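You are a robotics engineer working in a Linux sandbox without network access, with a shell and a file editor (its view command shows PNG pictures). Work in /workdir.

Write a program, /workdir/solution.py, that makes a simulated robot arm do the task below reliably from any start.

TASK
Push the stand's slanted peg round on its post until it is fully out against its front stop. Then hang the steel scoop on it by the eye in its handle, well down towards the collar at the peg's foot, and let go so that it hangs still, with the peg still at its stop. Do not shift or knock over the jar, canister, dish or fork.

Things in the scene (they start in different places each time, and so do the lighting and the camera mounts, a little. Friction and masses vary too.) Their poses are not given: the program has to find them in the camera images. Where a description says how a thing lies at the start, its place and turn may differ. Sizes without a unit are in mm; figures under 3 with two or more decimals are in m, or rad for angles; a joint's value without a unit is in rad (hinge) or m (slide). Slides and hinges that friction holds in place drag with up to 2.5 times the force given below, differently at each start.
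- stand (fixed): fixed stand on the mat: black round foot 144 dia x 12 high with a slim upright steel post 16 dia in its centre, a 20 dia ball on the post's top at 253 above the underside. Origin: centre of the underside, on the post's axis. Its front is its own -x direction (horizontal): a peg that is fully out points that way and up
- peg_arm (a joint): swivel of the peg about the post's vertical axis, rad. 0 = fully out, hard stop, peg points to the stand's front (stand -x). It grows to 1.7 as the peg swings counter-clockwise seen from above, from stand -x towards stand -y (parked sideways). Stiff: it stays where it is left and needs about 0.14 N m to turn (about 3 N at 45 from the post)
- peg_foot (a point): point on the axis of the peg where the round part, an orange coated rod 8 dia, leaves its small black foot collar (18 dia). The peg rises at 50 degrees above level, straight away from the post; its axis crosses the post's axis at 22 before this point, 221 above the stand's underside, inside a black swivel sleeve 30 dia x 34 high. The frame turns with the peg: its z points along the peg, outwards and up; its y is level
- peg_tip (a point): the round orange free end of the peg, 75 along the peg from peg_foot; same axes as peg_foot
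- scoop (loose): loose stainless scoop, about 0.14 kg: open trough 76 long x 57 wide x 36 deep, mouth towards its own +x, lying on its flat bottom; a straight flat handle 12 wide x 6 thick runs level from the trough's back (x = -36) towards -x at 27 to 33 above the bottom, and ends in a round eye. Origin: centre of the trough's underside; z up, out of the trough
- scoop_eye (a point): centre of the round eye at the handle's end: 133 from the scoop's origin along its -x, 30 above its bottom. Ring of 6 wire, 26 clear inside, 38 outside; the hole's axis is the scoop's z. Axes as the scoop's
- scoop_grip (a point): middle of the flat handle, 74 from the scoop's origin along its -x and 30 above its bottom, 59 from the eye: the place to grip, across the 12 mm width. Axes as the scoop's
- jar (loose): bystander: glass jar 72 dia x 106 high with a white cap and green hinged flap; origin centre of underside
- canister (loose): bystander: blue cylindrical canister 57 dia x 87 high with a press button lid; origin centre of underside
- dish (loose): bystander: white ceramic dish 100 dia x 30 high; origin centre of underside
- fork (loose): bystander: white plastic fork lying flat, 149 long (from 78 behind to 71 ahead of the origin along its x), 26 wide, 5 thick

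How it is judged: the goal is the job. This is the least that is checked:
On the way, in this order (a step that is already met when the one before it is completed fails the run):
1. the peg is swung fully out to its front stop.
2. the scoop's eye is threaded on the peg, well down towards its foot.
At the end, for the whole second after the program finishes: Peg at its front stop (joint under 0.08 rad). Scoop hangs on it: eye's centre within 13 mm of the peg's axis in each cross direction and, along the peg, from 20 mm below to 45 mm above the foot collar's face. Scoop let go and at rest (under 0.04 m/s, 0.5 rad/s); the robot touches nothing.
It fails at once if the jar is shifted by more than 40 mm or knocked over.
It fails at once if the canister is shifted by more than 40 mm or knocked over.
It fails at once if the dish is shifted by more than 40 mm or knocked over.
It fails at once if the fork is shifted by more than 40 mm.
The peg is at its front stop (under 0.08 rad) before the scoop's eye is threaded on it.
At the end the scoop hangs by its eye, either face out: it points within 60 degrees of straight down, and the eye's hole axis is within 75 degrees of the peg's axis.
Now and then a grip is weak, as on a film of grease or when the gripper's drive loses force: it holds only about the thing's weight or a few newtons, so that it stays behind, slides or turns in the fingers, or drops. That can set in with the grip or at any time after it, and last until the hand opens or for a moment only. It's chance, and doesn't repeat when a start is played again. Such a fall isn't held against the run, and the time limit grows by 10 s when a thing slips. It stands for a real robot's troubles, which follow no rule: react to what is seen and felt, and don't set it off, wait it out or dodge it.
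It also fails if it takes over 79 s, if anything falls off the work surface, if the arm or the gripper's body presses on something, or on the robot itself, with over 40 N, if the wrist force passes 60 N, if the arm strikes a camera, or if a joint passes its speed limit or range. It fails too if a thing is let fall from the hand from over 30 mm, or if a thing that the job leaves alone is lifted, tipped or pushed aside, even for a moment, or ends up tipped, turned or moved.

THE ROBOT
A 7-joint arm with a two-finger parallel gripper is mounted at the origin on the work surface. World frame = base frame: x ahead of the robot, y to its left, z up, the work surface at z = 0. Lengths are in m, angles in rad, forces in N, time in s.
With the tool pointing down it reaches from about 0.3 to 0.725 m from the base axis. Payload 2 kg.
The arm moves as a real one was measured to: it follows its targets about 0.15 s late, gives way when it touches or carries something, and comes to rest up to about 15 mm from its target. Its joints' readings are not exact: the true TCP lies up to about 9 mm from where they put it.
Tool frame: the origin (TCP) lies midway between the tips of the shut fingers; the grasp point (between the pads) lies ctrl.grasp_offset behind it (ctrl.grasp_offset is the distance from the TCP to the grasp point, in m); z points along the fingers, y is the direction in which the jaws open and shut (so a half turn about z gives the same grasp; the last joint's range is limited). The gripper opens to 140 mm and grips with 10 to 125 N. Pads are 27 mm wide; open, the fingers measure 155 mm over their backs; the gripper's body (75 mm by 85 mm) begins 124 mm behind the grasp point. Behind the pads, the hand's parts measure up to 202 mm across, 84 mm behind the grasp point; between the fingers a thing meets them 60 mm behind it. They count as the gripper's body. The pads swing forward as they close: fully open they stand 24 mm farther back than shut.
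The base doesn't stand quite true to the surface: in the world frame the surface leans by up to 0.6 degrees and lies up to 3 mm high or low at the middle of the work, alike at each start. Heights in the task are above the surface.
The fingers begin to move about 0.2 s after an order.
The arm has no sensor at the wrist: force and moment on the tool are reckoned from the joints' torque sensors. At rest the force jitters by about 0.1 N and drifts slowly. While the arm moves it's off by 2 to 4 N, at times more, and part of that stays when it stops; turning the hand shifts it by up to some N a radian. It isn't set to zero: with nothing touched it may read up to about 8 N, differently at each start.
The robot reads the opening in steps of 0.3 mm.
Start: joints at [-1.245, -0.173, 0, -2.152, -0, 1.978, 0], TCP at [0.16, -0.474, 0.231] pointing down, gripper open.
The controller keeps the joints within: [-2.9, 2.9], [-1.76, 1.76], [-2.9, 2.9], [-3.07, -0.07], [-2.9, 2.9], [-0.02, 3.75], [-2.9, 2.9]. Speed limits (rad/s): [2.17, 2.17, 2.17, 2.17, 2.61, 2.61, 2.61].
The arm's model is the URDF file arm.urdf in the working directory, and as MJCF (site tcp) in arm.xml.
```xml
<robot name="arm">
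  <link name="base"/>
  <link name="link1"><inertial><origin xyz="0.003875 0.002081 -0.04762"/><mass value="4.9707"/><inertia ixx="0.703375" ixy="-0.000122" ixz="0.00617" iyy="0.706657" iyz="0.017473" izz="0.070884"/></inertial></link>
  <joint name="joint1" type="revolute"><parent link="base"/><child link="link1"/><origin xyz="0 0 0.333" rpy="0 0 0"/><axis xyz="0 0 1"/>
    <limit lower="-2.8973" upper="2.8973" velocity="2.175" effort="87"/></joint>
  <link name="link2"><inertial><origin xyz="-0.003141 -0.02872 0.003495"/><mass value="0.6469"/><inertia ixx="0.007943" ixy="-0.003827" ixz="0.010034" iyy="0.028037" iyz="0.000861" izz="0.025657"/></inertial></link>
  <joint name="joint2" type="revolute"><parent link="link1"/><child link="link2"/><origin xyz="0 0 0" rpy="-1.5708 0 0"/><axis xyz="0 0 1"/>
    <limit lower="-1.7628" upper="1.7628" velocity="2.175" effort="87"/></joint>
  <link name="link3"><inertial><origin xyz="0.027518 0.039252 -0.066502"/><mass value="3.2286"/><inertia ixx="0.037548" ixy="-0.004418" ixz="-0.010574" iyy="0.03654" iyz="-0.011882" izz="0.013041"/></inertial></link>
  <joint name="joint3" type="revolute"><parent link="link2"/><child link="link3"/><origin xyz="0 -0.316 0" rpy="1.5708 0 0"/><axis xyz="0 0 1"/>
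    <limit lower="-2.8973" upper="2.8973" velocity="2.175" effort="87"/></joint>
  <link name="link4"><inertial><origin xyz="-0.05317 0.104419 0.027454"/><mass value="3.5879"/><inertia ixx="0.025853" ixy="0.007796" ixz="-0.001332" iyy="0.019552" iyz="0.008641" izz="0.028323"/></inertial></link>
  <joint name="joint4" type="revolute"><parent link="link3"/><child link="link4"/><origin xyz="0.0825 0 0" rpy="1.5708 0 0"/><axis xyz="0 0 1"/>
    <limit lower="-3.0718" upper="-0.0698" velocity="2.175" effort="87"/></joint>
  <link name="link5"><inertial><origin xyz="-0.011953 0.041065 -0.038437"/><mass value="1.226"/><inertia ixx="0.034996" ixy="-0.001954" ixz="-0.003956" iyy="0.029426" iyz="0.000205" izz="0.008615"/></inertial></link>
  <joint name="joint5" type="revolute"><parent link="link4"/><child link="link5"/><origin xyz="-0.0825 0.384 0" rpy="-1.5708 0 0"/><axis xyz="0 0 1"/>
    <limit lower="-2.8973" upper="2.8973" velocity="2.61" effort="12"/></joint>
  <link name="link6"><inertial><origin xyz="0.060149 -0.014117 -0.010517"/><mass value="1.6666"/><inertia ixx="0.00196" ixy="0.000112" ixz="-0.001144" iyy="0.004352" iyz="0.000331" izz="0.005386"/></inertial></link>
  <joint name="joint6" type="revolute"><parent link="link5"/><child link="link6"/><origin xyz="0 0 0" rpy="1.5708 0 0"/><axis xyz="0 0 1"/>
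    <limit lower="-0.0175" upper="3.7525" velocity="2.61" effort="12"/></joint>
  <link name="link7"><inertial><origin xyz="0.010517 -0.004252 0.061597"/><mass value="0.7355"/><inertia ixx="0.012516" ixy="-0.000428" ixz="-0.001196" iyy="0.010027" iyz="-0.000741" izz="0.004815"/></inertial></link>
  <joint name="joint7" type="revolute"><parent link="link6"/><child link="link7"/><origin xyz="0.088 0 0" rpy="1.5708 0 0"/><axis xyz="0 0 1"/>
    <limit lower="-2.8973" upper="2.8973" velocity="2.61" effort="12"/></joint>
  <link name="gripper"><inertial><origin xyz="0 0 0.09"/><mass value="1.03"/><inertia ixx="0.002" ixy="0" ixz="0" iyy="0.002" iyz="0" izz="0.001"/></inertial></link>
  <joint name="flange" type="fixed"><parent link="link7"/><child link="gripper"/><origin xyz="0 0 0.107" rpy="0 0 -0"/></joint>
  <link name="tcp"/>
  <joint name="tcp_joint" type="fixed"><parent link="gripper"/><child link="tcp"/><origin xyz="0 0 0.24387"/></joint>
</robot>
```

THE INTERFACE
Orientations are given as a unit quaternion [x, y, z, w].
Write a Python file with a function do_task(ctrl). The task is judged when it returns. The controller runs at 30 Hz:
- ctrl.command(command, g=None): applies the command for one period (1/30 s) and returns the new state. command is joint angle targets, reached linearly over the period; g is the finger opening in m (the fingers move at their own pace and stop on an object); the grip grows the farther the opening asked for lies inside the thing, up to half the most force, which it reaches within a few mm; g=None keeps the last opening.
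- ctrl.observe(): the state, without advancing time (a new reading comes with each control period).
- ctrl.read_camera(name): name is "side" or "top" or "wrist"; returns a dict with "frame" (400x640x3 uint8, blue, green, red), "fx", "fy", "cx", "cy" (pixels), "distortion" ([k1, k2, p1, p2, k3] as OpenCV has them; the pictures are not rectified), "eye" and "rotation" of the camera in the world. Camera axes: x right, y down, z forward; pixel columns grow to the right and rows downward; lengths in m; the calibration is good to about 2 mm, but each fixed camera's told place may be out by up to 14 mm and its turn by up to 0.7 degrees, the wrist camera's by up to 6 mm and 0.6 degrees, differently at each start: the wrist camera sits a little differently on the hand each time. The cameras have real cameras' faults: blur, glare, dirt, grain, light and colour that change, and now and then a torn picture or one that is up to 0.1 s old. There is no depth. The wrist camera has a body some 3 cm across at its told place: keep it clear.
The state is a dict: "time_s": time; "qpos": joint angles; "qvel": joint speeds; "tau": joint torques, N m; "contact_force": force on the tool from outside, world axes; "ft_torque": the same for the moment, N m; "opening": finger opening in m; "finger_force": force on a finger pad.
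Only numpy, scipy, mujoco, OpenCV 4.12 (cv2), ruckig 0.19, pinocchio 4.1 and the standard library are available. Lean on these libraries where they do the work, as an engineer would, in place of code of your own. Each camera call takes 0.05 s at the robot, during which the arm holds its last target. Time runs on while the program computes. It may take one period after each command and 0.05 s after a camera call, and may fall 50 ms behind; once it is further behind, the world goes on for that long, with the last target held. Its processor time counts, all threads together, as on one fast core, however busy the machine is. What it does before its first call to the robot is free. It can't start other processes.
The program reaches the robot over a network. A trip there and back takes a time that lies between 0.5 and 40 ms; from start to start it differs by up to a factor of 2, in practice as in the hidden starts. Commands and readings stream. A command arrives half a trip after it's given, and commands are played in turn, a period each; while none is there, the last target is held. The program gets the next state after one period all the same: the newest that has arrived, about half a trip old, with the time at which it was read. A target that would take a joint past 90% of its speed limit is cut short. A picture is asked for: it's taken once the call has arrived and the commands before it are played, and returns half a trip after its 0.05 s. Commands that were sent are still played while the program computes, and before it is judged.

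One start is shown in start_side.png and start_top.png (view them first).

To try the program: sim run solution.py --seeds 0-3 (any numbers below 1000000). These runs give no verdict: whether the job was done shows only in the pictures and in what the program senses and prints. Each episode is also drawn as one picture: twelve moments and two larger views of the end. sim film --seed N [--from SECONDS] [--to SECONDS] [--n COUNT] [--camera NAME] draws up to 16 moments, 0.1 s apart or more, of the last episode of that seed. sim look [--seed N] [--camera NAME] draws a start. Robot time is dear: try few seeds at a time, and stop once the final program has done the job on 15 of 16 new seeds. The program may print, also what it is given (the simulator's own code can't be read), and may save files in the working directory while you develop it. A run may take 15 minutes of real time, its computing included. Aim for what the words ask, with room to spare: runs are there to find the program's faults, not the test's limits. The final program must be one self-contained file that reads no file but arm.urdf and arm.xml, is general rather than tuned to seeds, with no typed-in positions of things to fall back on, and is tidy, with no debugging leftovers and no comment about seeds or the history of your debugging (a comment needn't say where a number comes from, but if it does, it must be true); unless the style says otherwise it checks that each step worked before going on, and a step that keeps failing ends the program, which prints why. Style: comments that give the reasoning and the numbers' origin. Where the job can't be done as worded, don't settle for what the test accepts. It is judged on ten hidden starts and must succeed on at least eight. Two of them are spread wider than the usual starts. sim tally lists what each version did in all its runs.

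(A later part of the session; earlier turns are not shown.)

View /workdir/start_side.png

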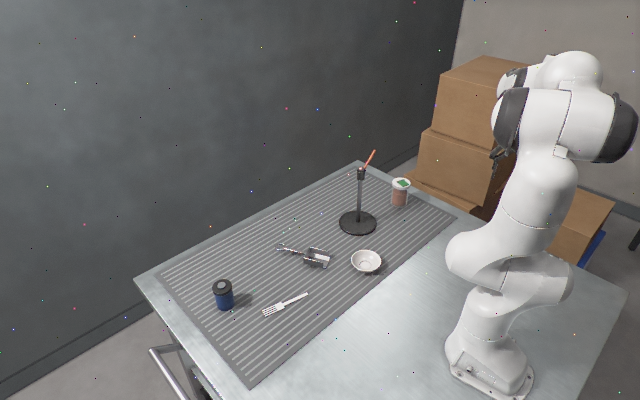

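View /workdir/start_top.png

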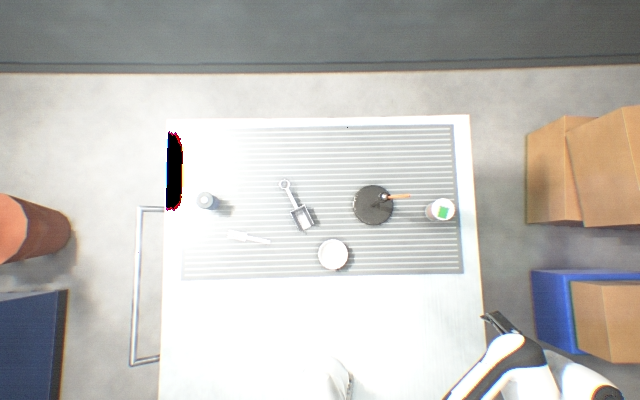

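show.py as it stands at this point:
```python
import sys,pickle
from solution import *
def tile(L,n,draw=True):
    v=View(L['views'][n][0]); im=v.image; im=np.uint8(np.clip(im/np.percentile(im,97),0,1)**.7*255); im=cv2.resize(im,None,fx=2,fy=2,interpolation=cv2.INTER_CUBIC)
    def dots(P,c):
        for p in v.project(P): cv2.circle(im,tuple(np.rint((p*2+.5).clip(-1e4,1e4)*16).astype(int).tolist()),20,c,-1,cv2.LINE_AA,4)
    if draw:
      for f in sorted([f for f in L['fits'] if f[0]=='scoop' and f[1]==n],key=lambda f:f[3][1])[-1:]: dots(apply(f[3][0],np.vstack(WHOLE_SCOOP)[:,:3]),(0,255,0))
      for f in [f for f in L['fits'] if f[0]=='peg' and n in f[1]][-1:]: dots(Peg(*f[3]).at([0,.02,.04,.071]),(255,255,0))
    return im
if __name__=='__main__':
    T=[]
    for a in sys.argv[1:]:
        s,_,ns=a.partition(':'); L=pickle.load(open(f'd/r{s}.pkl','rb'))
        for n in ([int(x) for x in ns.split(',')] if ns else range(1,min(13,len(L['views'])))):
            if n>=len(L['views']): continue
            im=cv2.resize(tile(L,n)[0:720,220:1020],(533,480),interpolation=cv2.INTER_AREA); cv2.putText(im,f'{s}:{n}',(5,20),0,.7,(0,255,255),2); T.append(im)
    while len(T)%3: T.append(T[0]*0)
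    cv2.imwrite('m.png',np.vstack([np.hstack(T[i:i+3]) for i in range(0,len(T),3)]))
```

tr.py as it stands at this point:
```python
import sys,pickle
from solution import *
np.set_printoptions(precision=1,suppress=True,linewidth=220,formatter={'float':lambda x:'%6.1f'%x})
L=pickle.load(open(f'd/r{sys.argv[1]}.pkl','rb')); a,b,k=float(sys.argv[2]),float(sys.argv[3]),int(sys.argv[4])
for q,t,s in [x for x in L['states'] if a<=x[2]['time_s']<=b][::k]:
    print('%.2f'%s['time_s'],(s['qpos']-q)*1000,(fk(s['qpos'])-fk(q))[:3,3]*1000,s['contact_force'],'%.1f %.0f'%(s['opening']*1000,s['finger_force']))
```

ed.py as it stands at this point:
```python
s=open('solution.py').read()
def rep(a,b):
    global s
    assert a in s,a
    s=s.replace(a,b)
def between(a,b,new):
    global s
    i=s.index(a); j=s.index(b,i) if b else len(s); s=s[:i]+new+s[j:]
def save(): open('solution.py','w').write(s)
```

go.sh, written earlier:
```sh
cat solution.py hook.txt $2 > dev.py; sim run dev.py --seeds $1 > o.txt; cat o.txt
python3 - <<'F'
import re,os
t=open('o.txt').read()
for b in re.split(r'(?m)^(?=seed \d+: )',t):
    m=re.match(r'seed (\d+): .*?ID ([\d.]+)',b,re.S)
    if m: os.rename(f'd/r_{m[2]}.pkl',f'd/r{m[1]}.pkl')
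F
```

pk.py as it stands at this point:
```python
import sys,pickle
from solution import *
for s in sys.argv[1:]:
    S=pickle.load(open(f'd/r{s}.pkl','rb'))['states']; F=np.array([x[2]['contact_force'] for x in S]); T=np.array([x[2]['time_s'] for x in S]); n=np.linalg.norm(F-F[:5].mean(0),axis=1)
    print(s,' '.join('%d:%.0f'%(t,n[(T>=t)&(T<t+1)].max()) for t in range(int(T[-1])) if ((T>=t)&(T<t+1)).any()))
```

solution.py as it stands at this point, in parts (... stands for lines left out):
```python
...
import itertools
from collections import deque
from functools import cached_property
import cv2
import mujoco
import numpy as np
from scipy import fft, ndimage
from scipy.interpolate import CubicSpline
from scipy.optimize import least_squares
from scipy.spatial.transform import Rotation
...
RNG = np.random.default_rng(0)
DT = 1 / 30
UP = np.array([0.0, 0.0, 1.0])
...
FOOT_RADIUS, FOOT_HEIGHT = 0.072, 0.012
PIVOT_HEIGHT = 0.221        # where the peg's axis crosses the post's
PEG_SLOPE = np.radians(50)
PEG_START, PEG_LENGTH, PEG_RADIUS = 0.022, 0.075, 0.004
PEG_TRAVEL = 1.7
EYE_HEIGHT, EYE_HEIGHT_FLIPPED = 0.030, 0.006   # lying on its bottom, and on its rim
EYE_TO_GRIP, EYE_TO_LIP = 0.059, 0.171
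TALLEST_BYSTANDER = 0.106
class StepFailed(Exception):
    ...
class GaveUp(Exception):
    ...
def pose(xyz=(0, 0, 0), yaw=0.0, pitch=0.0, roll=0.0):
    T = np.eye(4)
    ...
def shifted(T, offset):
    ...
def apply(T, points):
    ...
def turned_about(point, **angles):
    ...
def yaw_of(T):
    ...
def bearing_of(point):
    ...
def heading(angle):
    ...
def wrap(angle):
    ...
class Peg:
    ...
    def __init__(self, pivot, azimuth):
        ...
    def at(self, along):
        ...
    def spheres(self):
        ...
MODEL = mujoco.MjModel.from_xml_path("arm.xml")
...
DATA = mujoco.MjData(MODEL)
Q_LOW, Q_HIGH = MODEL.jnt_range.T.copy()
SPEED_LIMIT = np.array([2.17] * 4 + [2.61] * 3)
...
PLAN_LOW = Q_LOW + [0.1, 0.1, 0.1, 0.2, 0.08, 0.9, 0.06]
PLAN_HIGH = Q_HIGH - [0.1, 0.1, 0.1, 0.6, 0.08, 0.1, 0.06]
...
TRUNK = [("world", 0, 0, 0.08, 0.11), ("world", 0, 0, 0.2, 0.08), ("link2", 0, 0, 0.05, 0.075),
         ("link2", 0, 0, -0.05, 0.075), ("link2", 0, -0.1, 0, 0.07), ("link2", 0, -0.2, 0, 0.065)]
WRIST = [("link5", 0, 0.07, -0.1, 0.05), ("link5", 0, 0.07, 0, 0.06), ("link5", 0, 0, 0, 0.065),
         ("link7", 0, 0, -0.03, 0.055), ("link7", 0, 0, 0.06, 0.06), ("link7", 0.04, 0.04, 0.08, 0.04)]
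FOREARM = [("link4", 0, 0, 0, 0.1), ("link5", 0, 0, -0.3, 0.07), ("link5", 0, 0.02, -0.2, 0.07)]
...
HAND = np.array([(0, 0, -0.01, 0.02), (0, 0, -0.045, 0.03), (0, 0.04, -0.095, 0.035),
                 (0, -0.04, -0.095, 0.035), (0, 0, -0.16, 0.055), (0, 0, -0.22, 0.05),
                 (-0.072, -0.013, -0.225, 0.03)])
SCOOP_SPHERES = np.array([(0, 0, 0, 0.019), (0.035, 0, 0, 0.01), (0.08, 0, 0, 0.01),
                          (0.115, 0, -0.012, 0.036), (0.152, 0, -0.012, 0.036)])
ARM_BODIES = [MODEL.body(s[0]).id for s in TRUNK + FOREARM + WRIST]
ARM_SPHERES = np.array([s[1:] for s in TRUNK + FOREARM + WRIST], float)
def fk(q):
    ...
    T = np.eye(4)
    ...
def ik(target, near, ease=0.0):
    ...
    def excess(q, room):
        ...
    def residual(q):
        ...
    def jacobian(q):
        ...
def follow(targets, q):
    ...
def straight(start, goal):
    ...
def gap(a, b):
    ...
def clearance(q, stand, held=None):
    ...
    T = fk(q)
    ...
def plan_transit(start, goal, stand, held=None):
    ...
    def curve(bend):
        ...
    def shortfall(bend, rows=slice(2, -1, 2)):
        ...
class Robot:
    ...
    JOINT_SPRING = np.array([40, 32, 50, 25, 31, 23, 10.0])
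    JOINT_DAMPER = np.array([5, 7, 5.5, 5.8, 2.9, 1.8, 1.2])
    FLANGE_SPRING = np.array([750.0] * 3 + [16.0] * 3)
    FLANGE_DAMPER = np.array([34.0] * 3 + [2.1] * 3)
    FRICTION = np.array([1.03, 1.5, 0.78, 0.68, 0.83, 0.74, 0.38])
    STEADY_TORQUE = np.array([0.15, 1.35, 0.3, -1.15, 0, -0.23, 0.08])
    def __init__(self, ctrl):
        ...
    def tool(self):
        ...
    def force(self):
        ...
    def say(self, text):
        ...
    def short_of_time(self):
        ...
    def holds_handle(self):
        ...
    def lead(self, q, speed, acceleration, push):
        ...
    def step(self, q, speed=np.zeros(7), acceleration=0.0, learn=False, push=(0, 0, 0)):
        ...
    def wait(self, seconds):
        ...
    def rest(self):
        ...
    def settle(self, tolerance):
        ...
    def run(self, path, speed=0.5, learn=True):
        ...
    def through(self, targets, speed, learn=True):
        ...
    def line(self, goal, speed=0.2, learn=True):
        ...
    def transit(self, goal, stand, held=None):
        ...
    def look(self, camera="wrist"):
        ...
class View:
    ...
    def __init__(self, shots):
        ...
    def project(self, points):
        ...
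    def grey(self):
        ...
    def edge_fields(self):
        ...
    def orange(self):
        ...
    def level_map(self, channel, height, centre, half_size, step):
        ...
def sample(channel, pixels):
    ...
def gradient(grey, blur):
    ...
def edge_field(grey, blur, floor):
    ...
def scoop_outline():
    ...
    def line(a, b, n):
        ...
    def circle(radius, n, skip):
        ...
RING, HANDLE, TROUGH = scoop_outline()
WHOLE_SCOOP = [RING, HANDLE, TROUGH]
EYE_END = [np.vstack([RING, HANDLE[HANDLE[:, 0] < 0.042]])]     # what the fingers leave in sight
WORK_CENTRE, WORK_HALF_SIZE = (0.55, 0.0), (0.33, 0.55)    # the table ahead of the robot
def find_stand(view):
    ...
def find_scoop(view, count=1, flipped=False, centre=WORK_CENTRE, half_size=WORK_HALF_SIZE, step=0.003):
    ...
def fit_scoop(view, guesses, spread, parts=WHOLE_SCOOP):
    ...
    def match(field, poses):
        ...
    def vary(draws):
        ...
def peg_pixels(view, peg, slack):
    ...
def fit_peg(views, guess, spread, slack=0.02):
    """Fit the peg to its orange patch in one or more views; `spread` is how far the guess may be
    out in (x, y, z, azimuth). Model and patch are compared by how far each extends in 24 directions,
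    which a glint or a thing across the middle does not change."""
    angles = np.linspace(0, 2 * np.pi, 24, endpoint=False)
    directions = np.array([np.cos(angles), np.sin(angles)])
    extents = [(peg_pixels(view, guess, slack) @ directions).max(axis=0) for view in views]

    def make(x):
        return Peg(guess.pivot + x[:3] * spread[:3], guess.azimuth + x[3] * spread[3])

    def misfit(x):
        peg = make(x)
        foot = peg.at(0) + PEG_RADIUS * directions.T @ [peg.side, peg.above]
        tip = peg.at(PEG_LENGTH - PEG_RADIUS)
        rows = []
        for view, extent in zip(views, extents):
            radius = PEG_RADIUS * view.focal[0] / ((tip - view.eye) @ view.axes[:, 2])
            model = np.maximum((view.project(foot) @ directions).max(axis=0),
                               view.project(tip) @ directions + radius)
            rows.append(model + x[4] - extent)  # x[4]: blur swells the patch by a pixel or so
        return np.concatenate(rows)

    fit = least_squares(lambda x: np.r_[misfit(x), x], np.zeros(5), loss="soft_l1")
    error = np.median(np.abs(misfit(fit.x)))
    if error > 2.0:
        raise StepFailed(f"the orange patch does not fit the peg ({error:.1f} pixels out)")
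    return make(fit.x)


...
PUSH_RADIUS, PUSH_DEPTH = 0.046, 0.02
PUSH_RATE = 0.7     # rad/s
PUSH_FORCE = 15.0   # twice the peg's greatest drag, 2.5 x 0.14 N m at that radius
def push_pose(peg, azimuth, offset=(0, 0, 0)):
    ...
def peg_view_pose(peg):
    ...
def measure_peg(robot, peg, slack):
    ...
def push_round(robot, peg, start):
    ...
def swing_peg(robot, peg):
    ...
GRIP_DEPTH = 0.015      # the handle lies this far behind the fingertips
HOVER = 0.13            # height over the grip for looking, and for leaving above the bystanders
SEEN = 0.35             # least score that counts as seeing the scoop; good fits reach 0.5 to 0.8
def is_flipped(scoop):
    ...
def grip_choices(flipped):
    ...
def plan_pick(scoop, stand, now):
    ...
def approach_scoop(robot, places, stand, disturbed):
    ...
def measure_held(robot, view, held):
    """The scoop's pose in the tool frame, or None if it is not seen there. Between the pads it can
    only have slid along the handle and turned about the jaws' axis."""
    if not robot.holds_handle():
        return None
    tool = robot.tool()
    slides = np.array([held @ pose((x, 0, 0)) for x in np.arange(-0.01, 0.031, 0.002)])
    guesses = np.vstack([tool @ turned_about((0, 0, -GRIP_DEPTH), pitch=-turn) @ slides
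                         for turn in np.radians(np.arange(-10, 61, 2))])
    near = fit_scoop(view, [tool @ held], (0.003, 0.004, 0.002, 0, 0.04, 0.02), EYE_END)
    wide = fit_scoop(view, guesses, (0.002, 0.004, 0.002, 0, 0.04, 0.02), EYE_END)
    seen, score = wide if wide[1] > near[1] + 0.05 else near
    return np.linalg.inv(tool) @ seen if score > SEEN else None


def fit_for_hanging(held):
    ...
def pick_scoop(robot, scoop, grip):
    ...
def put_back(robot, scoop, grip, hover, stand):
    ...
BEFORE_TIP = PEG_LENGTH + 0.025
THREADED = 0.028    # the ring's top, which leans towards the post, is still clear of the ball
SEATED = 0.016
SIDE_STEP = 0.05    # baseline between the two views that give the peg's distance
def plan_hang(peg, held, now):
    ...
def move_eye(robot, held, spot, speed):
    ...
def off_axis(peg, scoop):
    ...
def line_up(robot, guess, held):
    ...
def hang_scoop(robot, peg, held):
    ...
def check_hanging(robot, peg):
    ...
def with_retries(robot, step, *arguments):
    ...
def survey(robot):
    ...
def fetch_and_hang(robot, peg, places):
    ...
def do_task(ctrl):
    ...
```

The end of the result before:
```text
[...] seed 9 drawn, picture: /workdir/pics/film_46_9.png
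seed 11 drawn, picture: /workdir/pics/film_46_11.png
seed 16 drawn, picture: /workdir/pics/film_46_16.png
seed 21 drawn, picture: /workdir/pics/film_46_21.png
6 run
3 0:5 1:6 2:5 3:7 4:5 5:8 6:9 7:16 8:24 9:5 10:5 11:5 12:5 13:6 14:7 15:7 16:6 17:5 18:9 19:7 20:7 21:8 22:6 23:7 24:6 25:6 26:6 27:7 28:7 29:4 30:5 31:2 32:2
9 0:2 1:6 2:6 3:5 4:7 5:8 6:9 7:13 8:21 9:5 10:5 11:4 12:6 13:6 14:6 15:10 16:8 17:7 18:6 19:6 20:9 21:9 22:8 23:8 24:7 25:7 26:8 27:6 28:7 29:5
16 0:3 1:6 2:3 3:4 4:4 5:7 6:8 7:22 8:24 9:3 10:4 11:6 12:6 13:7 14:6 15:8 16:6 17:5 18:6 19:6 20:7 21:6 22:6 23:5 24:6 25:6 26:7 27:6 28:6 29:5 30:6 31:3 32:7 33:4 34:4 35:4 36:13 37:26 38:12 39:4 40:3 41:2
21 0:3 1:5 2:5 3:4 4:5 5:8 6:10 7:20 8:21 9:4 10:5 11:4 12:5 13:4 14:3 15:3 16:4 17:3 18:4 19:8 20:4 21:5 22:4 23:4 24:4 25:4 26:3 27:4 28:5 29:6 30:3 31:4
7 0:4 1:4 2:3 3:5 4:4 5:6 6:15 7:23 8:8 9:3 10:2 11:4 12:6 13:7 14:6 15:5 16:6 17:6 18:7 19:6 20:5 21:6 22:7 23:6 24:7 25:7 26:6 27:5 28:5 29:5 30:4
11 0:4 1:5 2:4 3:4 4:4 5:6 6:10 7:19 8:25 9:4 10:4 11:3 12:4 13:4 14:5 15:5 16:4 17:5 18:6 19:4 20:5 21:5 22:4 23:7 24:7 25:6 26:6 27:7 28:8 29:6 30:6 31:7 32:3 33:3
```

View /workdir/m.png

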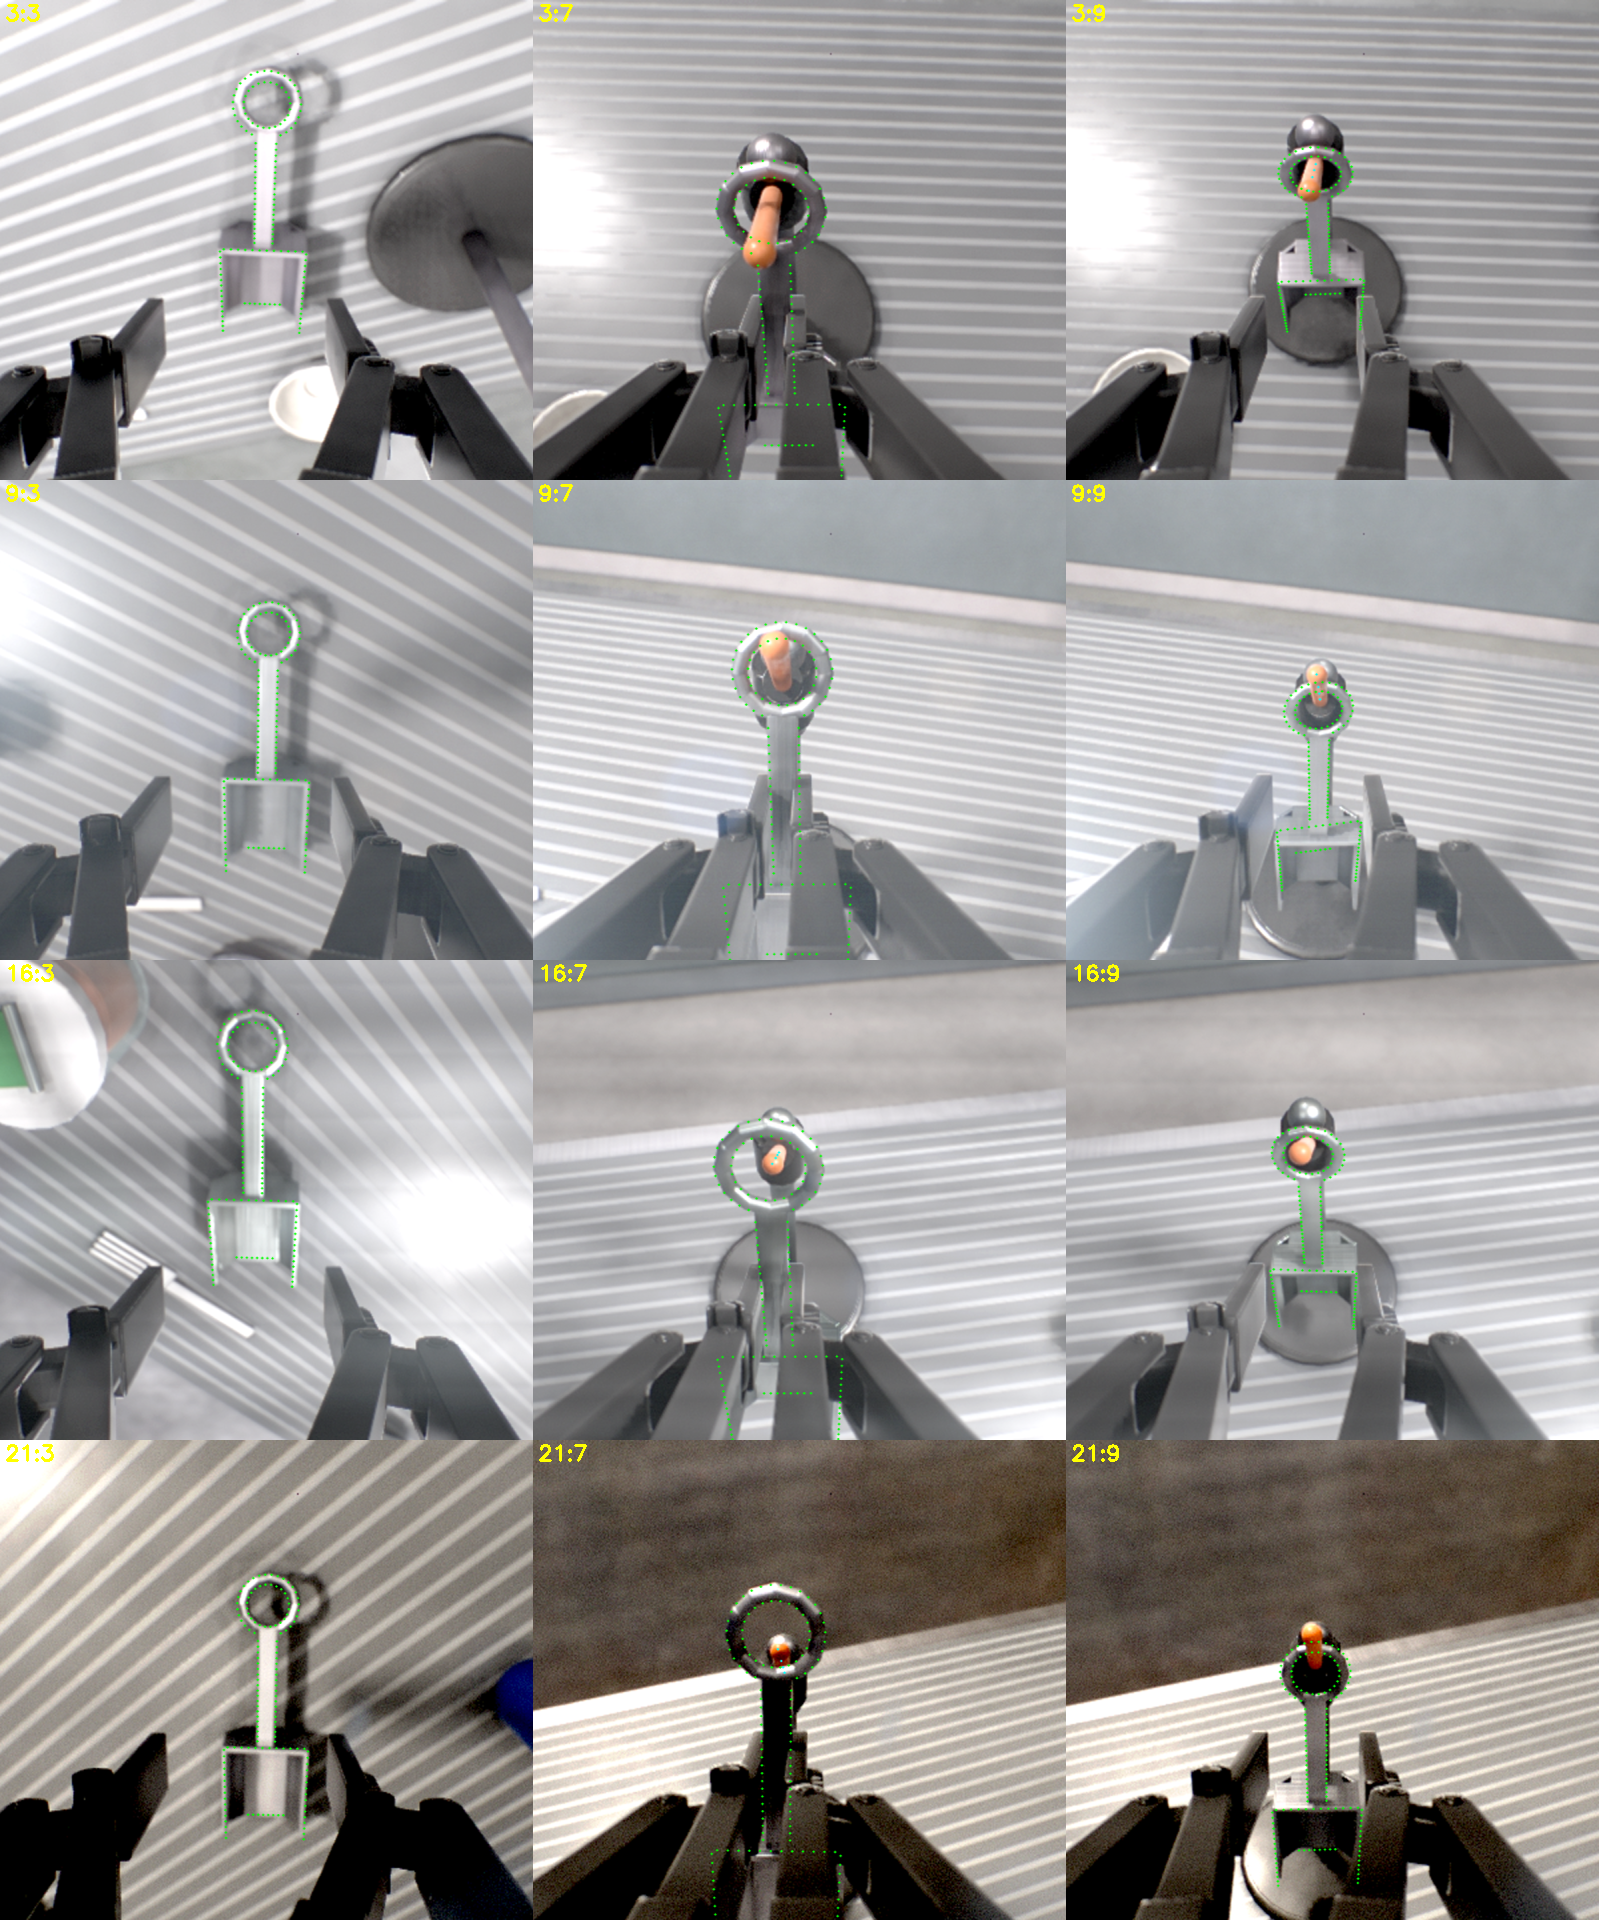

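```bash
cd /workdir; cat > fault.txt <<'E'

class _Faulty:
    """Overrides the finger order once, to rehearse the recovery paths."""
    def __init__(s,c): s.c=c; s.t0=None; s.over=False
    def observe(s): return s.c.observe()
    def read_camera(s,n): return s.c.read_camera(n)
    def command(s,q,g=None):
        st=s.c.observe()
        if s.t0 is None and g==0 and st['opening']>.005 and st['finger_force']>50: s.t0=st['time_s']
        if s.t0 is not None and not s.over:
            if g>0: s.over=True
            elif START<st['time_s']-s.t0<START+LEN: g=G
        return s.c.command(q,g)
_do2=do_task
def do_task(ctrl): _do2(_Faulty(ctrl))
E
(cat fault.txt; echo "START,LEN,G=0.45,99,0.0122") > fA.txt; (cat fault.txt; echo "START,LEN,G=3.8,0.5,0.016") > fB.txt
bash go.sh 4 fA.txt; bash go.sh 13 fB.txt; python3 show.py 4:3,4,5,6,7,8 13:4,5,6,7,8,9
```

View /workdir/m.png

```text
seed 4: ran (61.28 s, 1.11 s of it while the program computed)
  peaks (forces smoothed over 0.04 s; joint_speed as a share of its limit): {'wrist_N': 23.53, 'joint_speed': 0.64}
  printed:
     10.9 s: peg swung 1.14 rad to its stop
     20.7 s: the grip did not hold
     30.9 s: the grip did not hold
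     36.2 s: scoop lifted
     43.3 s: eye threaded
     46.4 s: scoop hangs still, its eye -2 mm from the collar
     46.4 s: the peg was knocked 0.05 rad off its stop
     57.8 s: peg swung -0.00 rad to its stop
     60.0 s: done
    P1:[15 -9  0] -0.067 P2:[0 0 0] 0.035 s3:0.75 s4:0.16 s4:0.34 s5:0.16 s5:0.34 s6:0.78 s6:0.69 s8:0.80 s8:0.65 s9:0.40 s9:0.41 s10:0.56 s10:0.57 P10:[4 4 2] 0.011 s11:0.50 s11:0.51 P11:[-1  3  8] 0.011 s12:0.54 s12:0.54 s13:0.55 s14:0.55 P14:[0 3 0] 0.050 P15:[-1 -6 -1] -0.072 P16:[ 0  0 -1] 0.015
    ID 440.1224
seed 4 drawn, picture: /workdir/pics/film_47_4.png
1 run
seed 13: ran (58.73 s, 1.93 s of it while the program computed)
  peaks (forces smoothed over 0.04 s; joint_speed as a share of its limit): {'wrist_N': 21.92, 'joint_speed': 0.65}
  printed:
     10.7 s: peg swung 1.31 rad to its stop
     19.6 s: scoop lifted
     24.7 s: the scoop slipped on the way
     43.2 s: scoop lifted
     51.4 s: eye threaded
     55.2 s: scoop hangs still, its eye -1 mm from the collar
     57.4 s: done
    P1:[-11  -9   5] 0.020 P2:[ 1 -7  1] -0.123 s3:0.68 s4:0.67 s4:0.66 s7:0.77 s7:0.63 s8:0.78 s8:0.68 s9:0.70 s9:0.70 s10:0.74 s10:0.81 P10:[-3  4  2] 0.014 s11:0.79 s11:0.79 P11:[-8  3  6] -0.003 s12:0.74 s12:0.74 s13:0.68 s14:0.68 P14:[ 0  2 -2] 0.029
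    ID 475.7790
seed 13 drawn, picture: /workdir/pics/film_48_13.png
1 run
```

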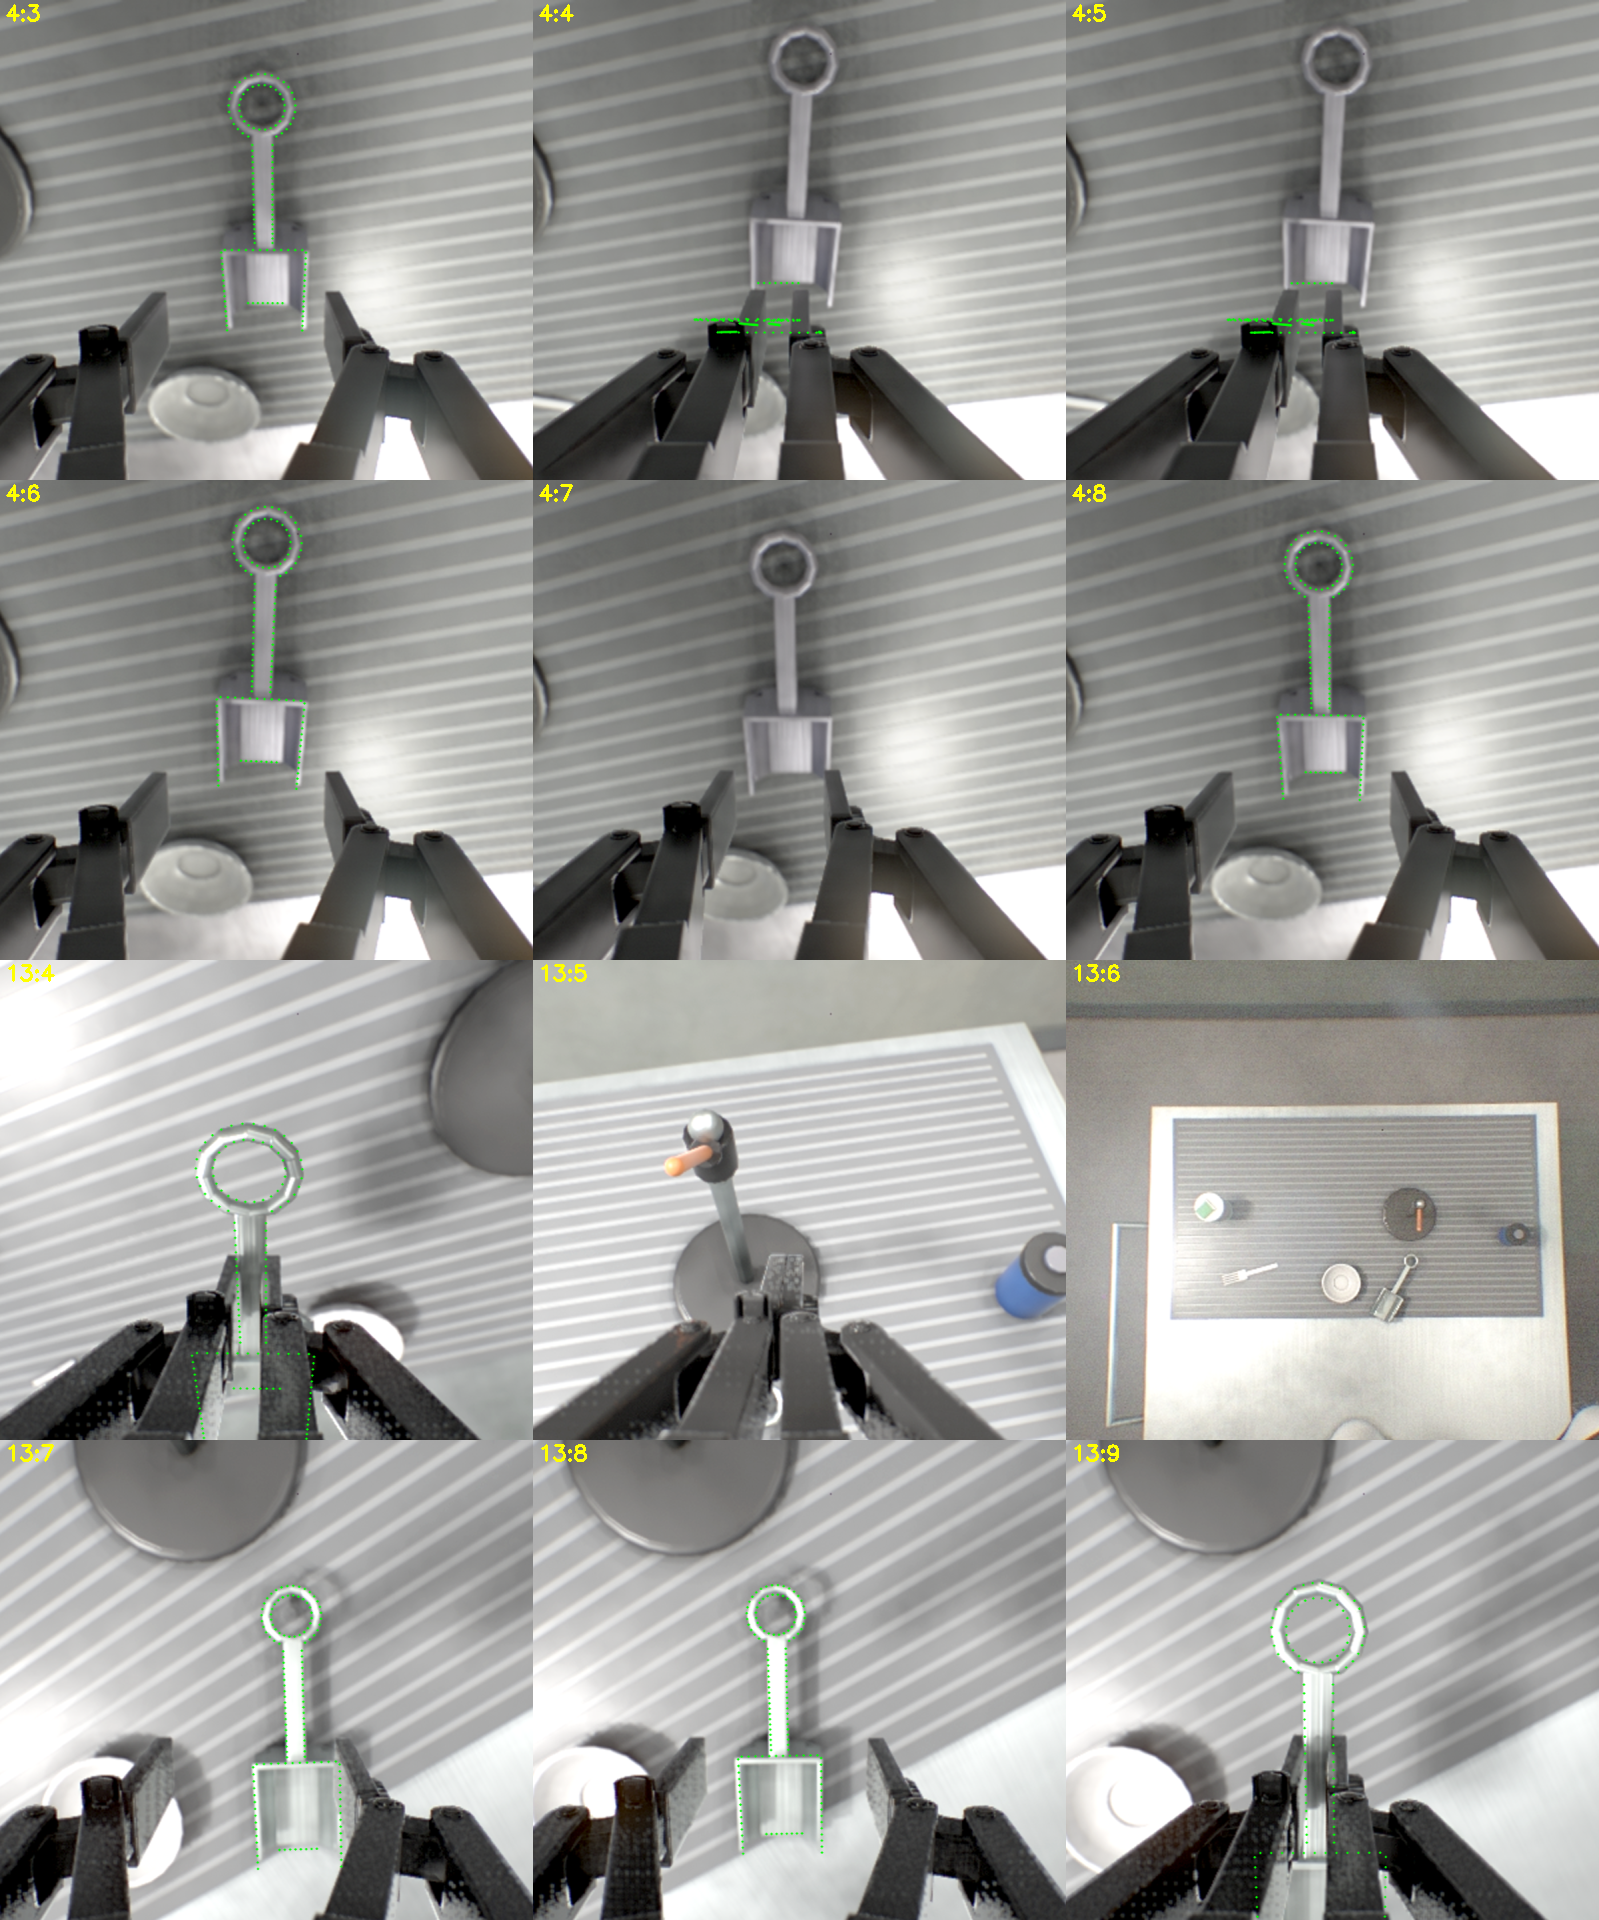

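```bash
cd /workdir; python3 tr.py 4 27.5 30 2 | cut -c1-6,64-; python3 - <<'E'
from ed import *
rep('''    fit = least_squares(lambda x: np.r_[misfit(x), x], np.zeros(5), loss="soft_l1")
''','''    def residual(x):
        # Misfits over a pixel count less, for the ring can hide or mirror the peg's foot.
        pixels = misfit(x)
        return np.r_[pixels / (1 + pixels ** 2) ** 0.25, x]

    fit = least_squares(residual, np.zeros(5))
''')
rep('''    guesses = np.vstack([tool @ turned_about((0, 0, -GRIP_DEPTH), pitch=-turn) @ slides
                         for turn in np.radians(np.arange(-10, 61, 2))])
''','''    # Leaning about 70 degrees, the ring comes up against the fingers.
    turns = np.radians(np.arange(-10, 71, 2)) - np.arcsin(held[2, 0])
    guesses = np.vstack([tool @ turned_about((0, 0, -GRIP_DEPTH), pitch=-turn) @ slides for turn in turns])
''')
rep('''    seen, score = wide if wide[1] > near[1] + 0.05 else near
    return np.linalg.inv(tool) @ seen if score > SEEN else None''','''    # The wide search has more chances to match something else, so it has to score higher.
    seen, score = wide if wide[1] > max(near[1] + 0.05, SEEN) else near
    return np.linalg.inv(tool) @ seen if score > 0.7 * SEEN else None''')
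save()
E
cat > v.py <<'E'
import pickle,glob
from solution import *
np.set_printoptions(precision=1,suppress=True,linewidth=220)
g=grip_choices(False)[0]; h=np.linalg.inv(g); print(np.degrees(np.arcsin(h[2,0])),h[:3,3]*1000,(turned_about((0,0,-GRIP_DEPTH),pitch=-.3)@h)[:3,[0,3]].T*1000)
for s in (3,9,16,21,7,11,4,13):
    L=pickle.load(open(f'd/r{s}.pkl','rb')); F=[f for f in L['fits'] if f[0]=='peg']; print(s,end=' ')
    for f in F:
        G=Peg(*f[2]); V=[View(L['views'][n][0]) for n in f[1]]
        if f[4][0][0]<.001:
            p=fit_peg(V,last,*f[4]); p2=fit_peg(V,last,np.array([.0001]*3+[.1])); print('END %.3f %.3f'%(p.azimuth-last.azimuth,p2.azimuth-last.azimuth),(p.pivot-last.pivot)*1000,end=' ')
        elif f[4][0][0]==.008: last=p=fit_peg(V,G,*f[4]); print((p.pivot-G.pivot)*1000,'%.3f'%(p.azimuth-G.azimuth),end=' ')
    print()
E
python3 v.py
```

```text
27.50 2    0.9    8.8] [   2.0    3.5   -0.4] 40.1 0
27.57 3    0.5    4.6] [   1.7    3.7   -0.1] 40.1 0
27.63 5    0.1    1.4] [   0.7    4.3   -0.6] 40.1 0
27.70 3    0.1    0.9] [   1.5    4.1    0.8] 40.1 0
27.77 2    0.2    3.5] [   0.7    3.6    1.0] 40.1 0
27.83 5    0.3    7.0] [   1.8    4.3    2.4] 40.1 0
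27.90 1    0.2    9.9] [  -0.8    5.0    1.6] 40.1 0
27.97 3   -0.0   11.0] [   1.2    4.0    0.7] 40.1 0
28.03 2   -0.0   10.1] [   0.8    2.0   -0.6] 40.1 0
28.10 1   -0.1    7.5] [  -0.1    3.7   -0.5] 40.1 0
28.17 1   -0.0    3.9] [   1.2    4.1   -1.5] 40.1 0
28.23 0    0.0    0.8] [   2.4    2.7   -1.7] 40.1 0
28.30 0    0.2   -0.1] [   2.3    3.2   -1.3] 40.1 0
28.37 0    0.2   -0.2] [   2.5    2.8    0.5] 40.1 0
28.43 0    0.2   -0.2] [   2.4    2.1    1.1] 40.1 0
28.50 0    0.2   -0.1] [   2.4    1.8   -0.1] 40.1 0
28.57 0    0.2   -0.1] [   1.8    2.1    0.6] 40.1 0
28.63 0    0.2   -0.2] [   1.8    2.6    0.7] 30.0 0
28.70 0    0.2   -0.2] [   2.4    2.7    0.9] 13.5 0
28.77 1    0.2   -0.1] [   1.3    4.1    1.9] 9.4 63
28.83 1    0.3   -0.1] [   1.4    4.1    1.8] 9.4 63
28.90 1    0.3   -0.1] [   1.3    4.2    1.8] 9.4 63
28.97 1    0.3   -0.1] [   0.9    4.6    1.3] 9.4 63
29.03 1    0.3   -0.1] [   1.1    5.0    0.2] 11.6 7
29.10 1    0.3   -0.1] [   1.6    5.8    0.3] 11.9 4
29.17 1    0.3   -0.1] [   1.6    5.6    0.2] 11.9 4
29.23 1    0.2   -0.1] [   1.4    5.7   -0.1] 11.9 4
29.30 1    0.3   -0.1] [   1.6    5.3   -0.2] 14.1 0
29.37 1    0.3   -0.1] [   1.4    5.3   -0.2] 30.0 0
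29.43 1    0.3   -0.1] [   1.2    5.6   -0.3] 39.8 0
29.50 1    0.3   -0.1] [   0.9    5.5   -0.5] 40.1 0
29.57 1    0.3   -0.1] [   0.8    5.4   -0.7] 40.1 0
29.63 1    0.3   -0.3] [   0.8    5.4   -0.7] 40.1 0
29.70 1    0.3   -1.6] [   0.7    5.4   -0.8] 40.1 0
29.77 4    0.1   -4.3] [   0.3    4.9   -1.7] 40.1 0
29.83 1    0.1   -7.6] [   1.8    5.0   -2.1] 40.1 0
29.90 5    0.2  -11.0] [   0.6    2.7   -1.7] 40.1 0
29.97 6    0.2  -13.9] [   2.5    3.2   -3.2] 40.1 0
24.999999999999996 [-53.5   0.  -39.9] [[740.9  -0.  671.6]
 [-43.7   0.  -54.6]]
3 [ 1.6  3.2 -0. ] 0.013 [0.1 2.6 1.1] 0.007 END 0.004 -0.006 [-0.1  0.6 -0. ] 
9 [0.5 1.8 0.5] 0.002 [-5.3 -1.2  6.6] 0.003 END 0.008 0.002 [-0.   0.3  0. ] 
16 [-0.3 12.2  0.1] 0.001 [-5.2 10.9  6.1] 0.010 [-4.8 11.2  5.7] 0.013 END 0.001 -0.008 [-0.2  0.5 -0.2] 
21 [ 4.6  4.5 -3.5] 0.003 [-6.   4.5  5.1] 0.002 [-3.6  4.4  3.3] 0.002 END 0.016 0.007 [-0.2  0.6 -0.5] 
7 [4.4 6.1 2.6] 0.017 [3.4 5.9 2.9] 0.009 END 0.004 -0.004 [0.2 0.4 0.1] 
11 [-0.3  8.  -1.3] -0.000 [-5.1  8.2  4.1] 0.011 [-4.3  8.3  3.3] 0.013 END 0.005 -0.001 [0.2 0.3 0.1] 
4 [4.2 3.4 1.9] 0.008 [-1.   3.1  7.9] 0.013 END 0.004 -0.004 [-0.3  0.7 -0.4] 
13 [-2.5  4.4  2.1] 0.012 [-7.3  3.8  5.4] 0.008 END 0.005 -0.008 [-0.3  0.9 -0.8]
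```

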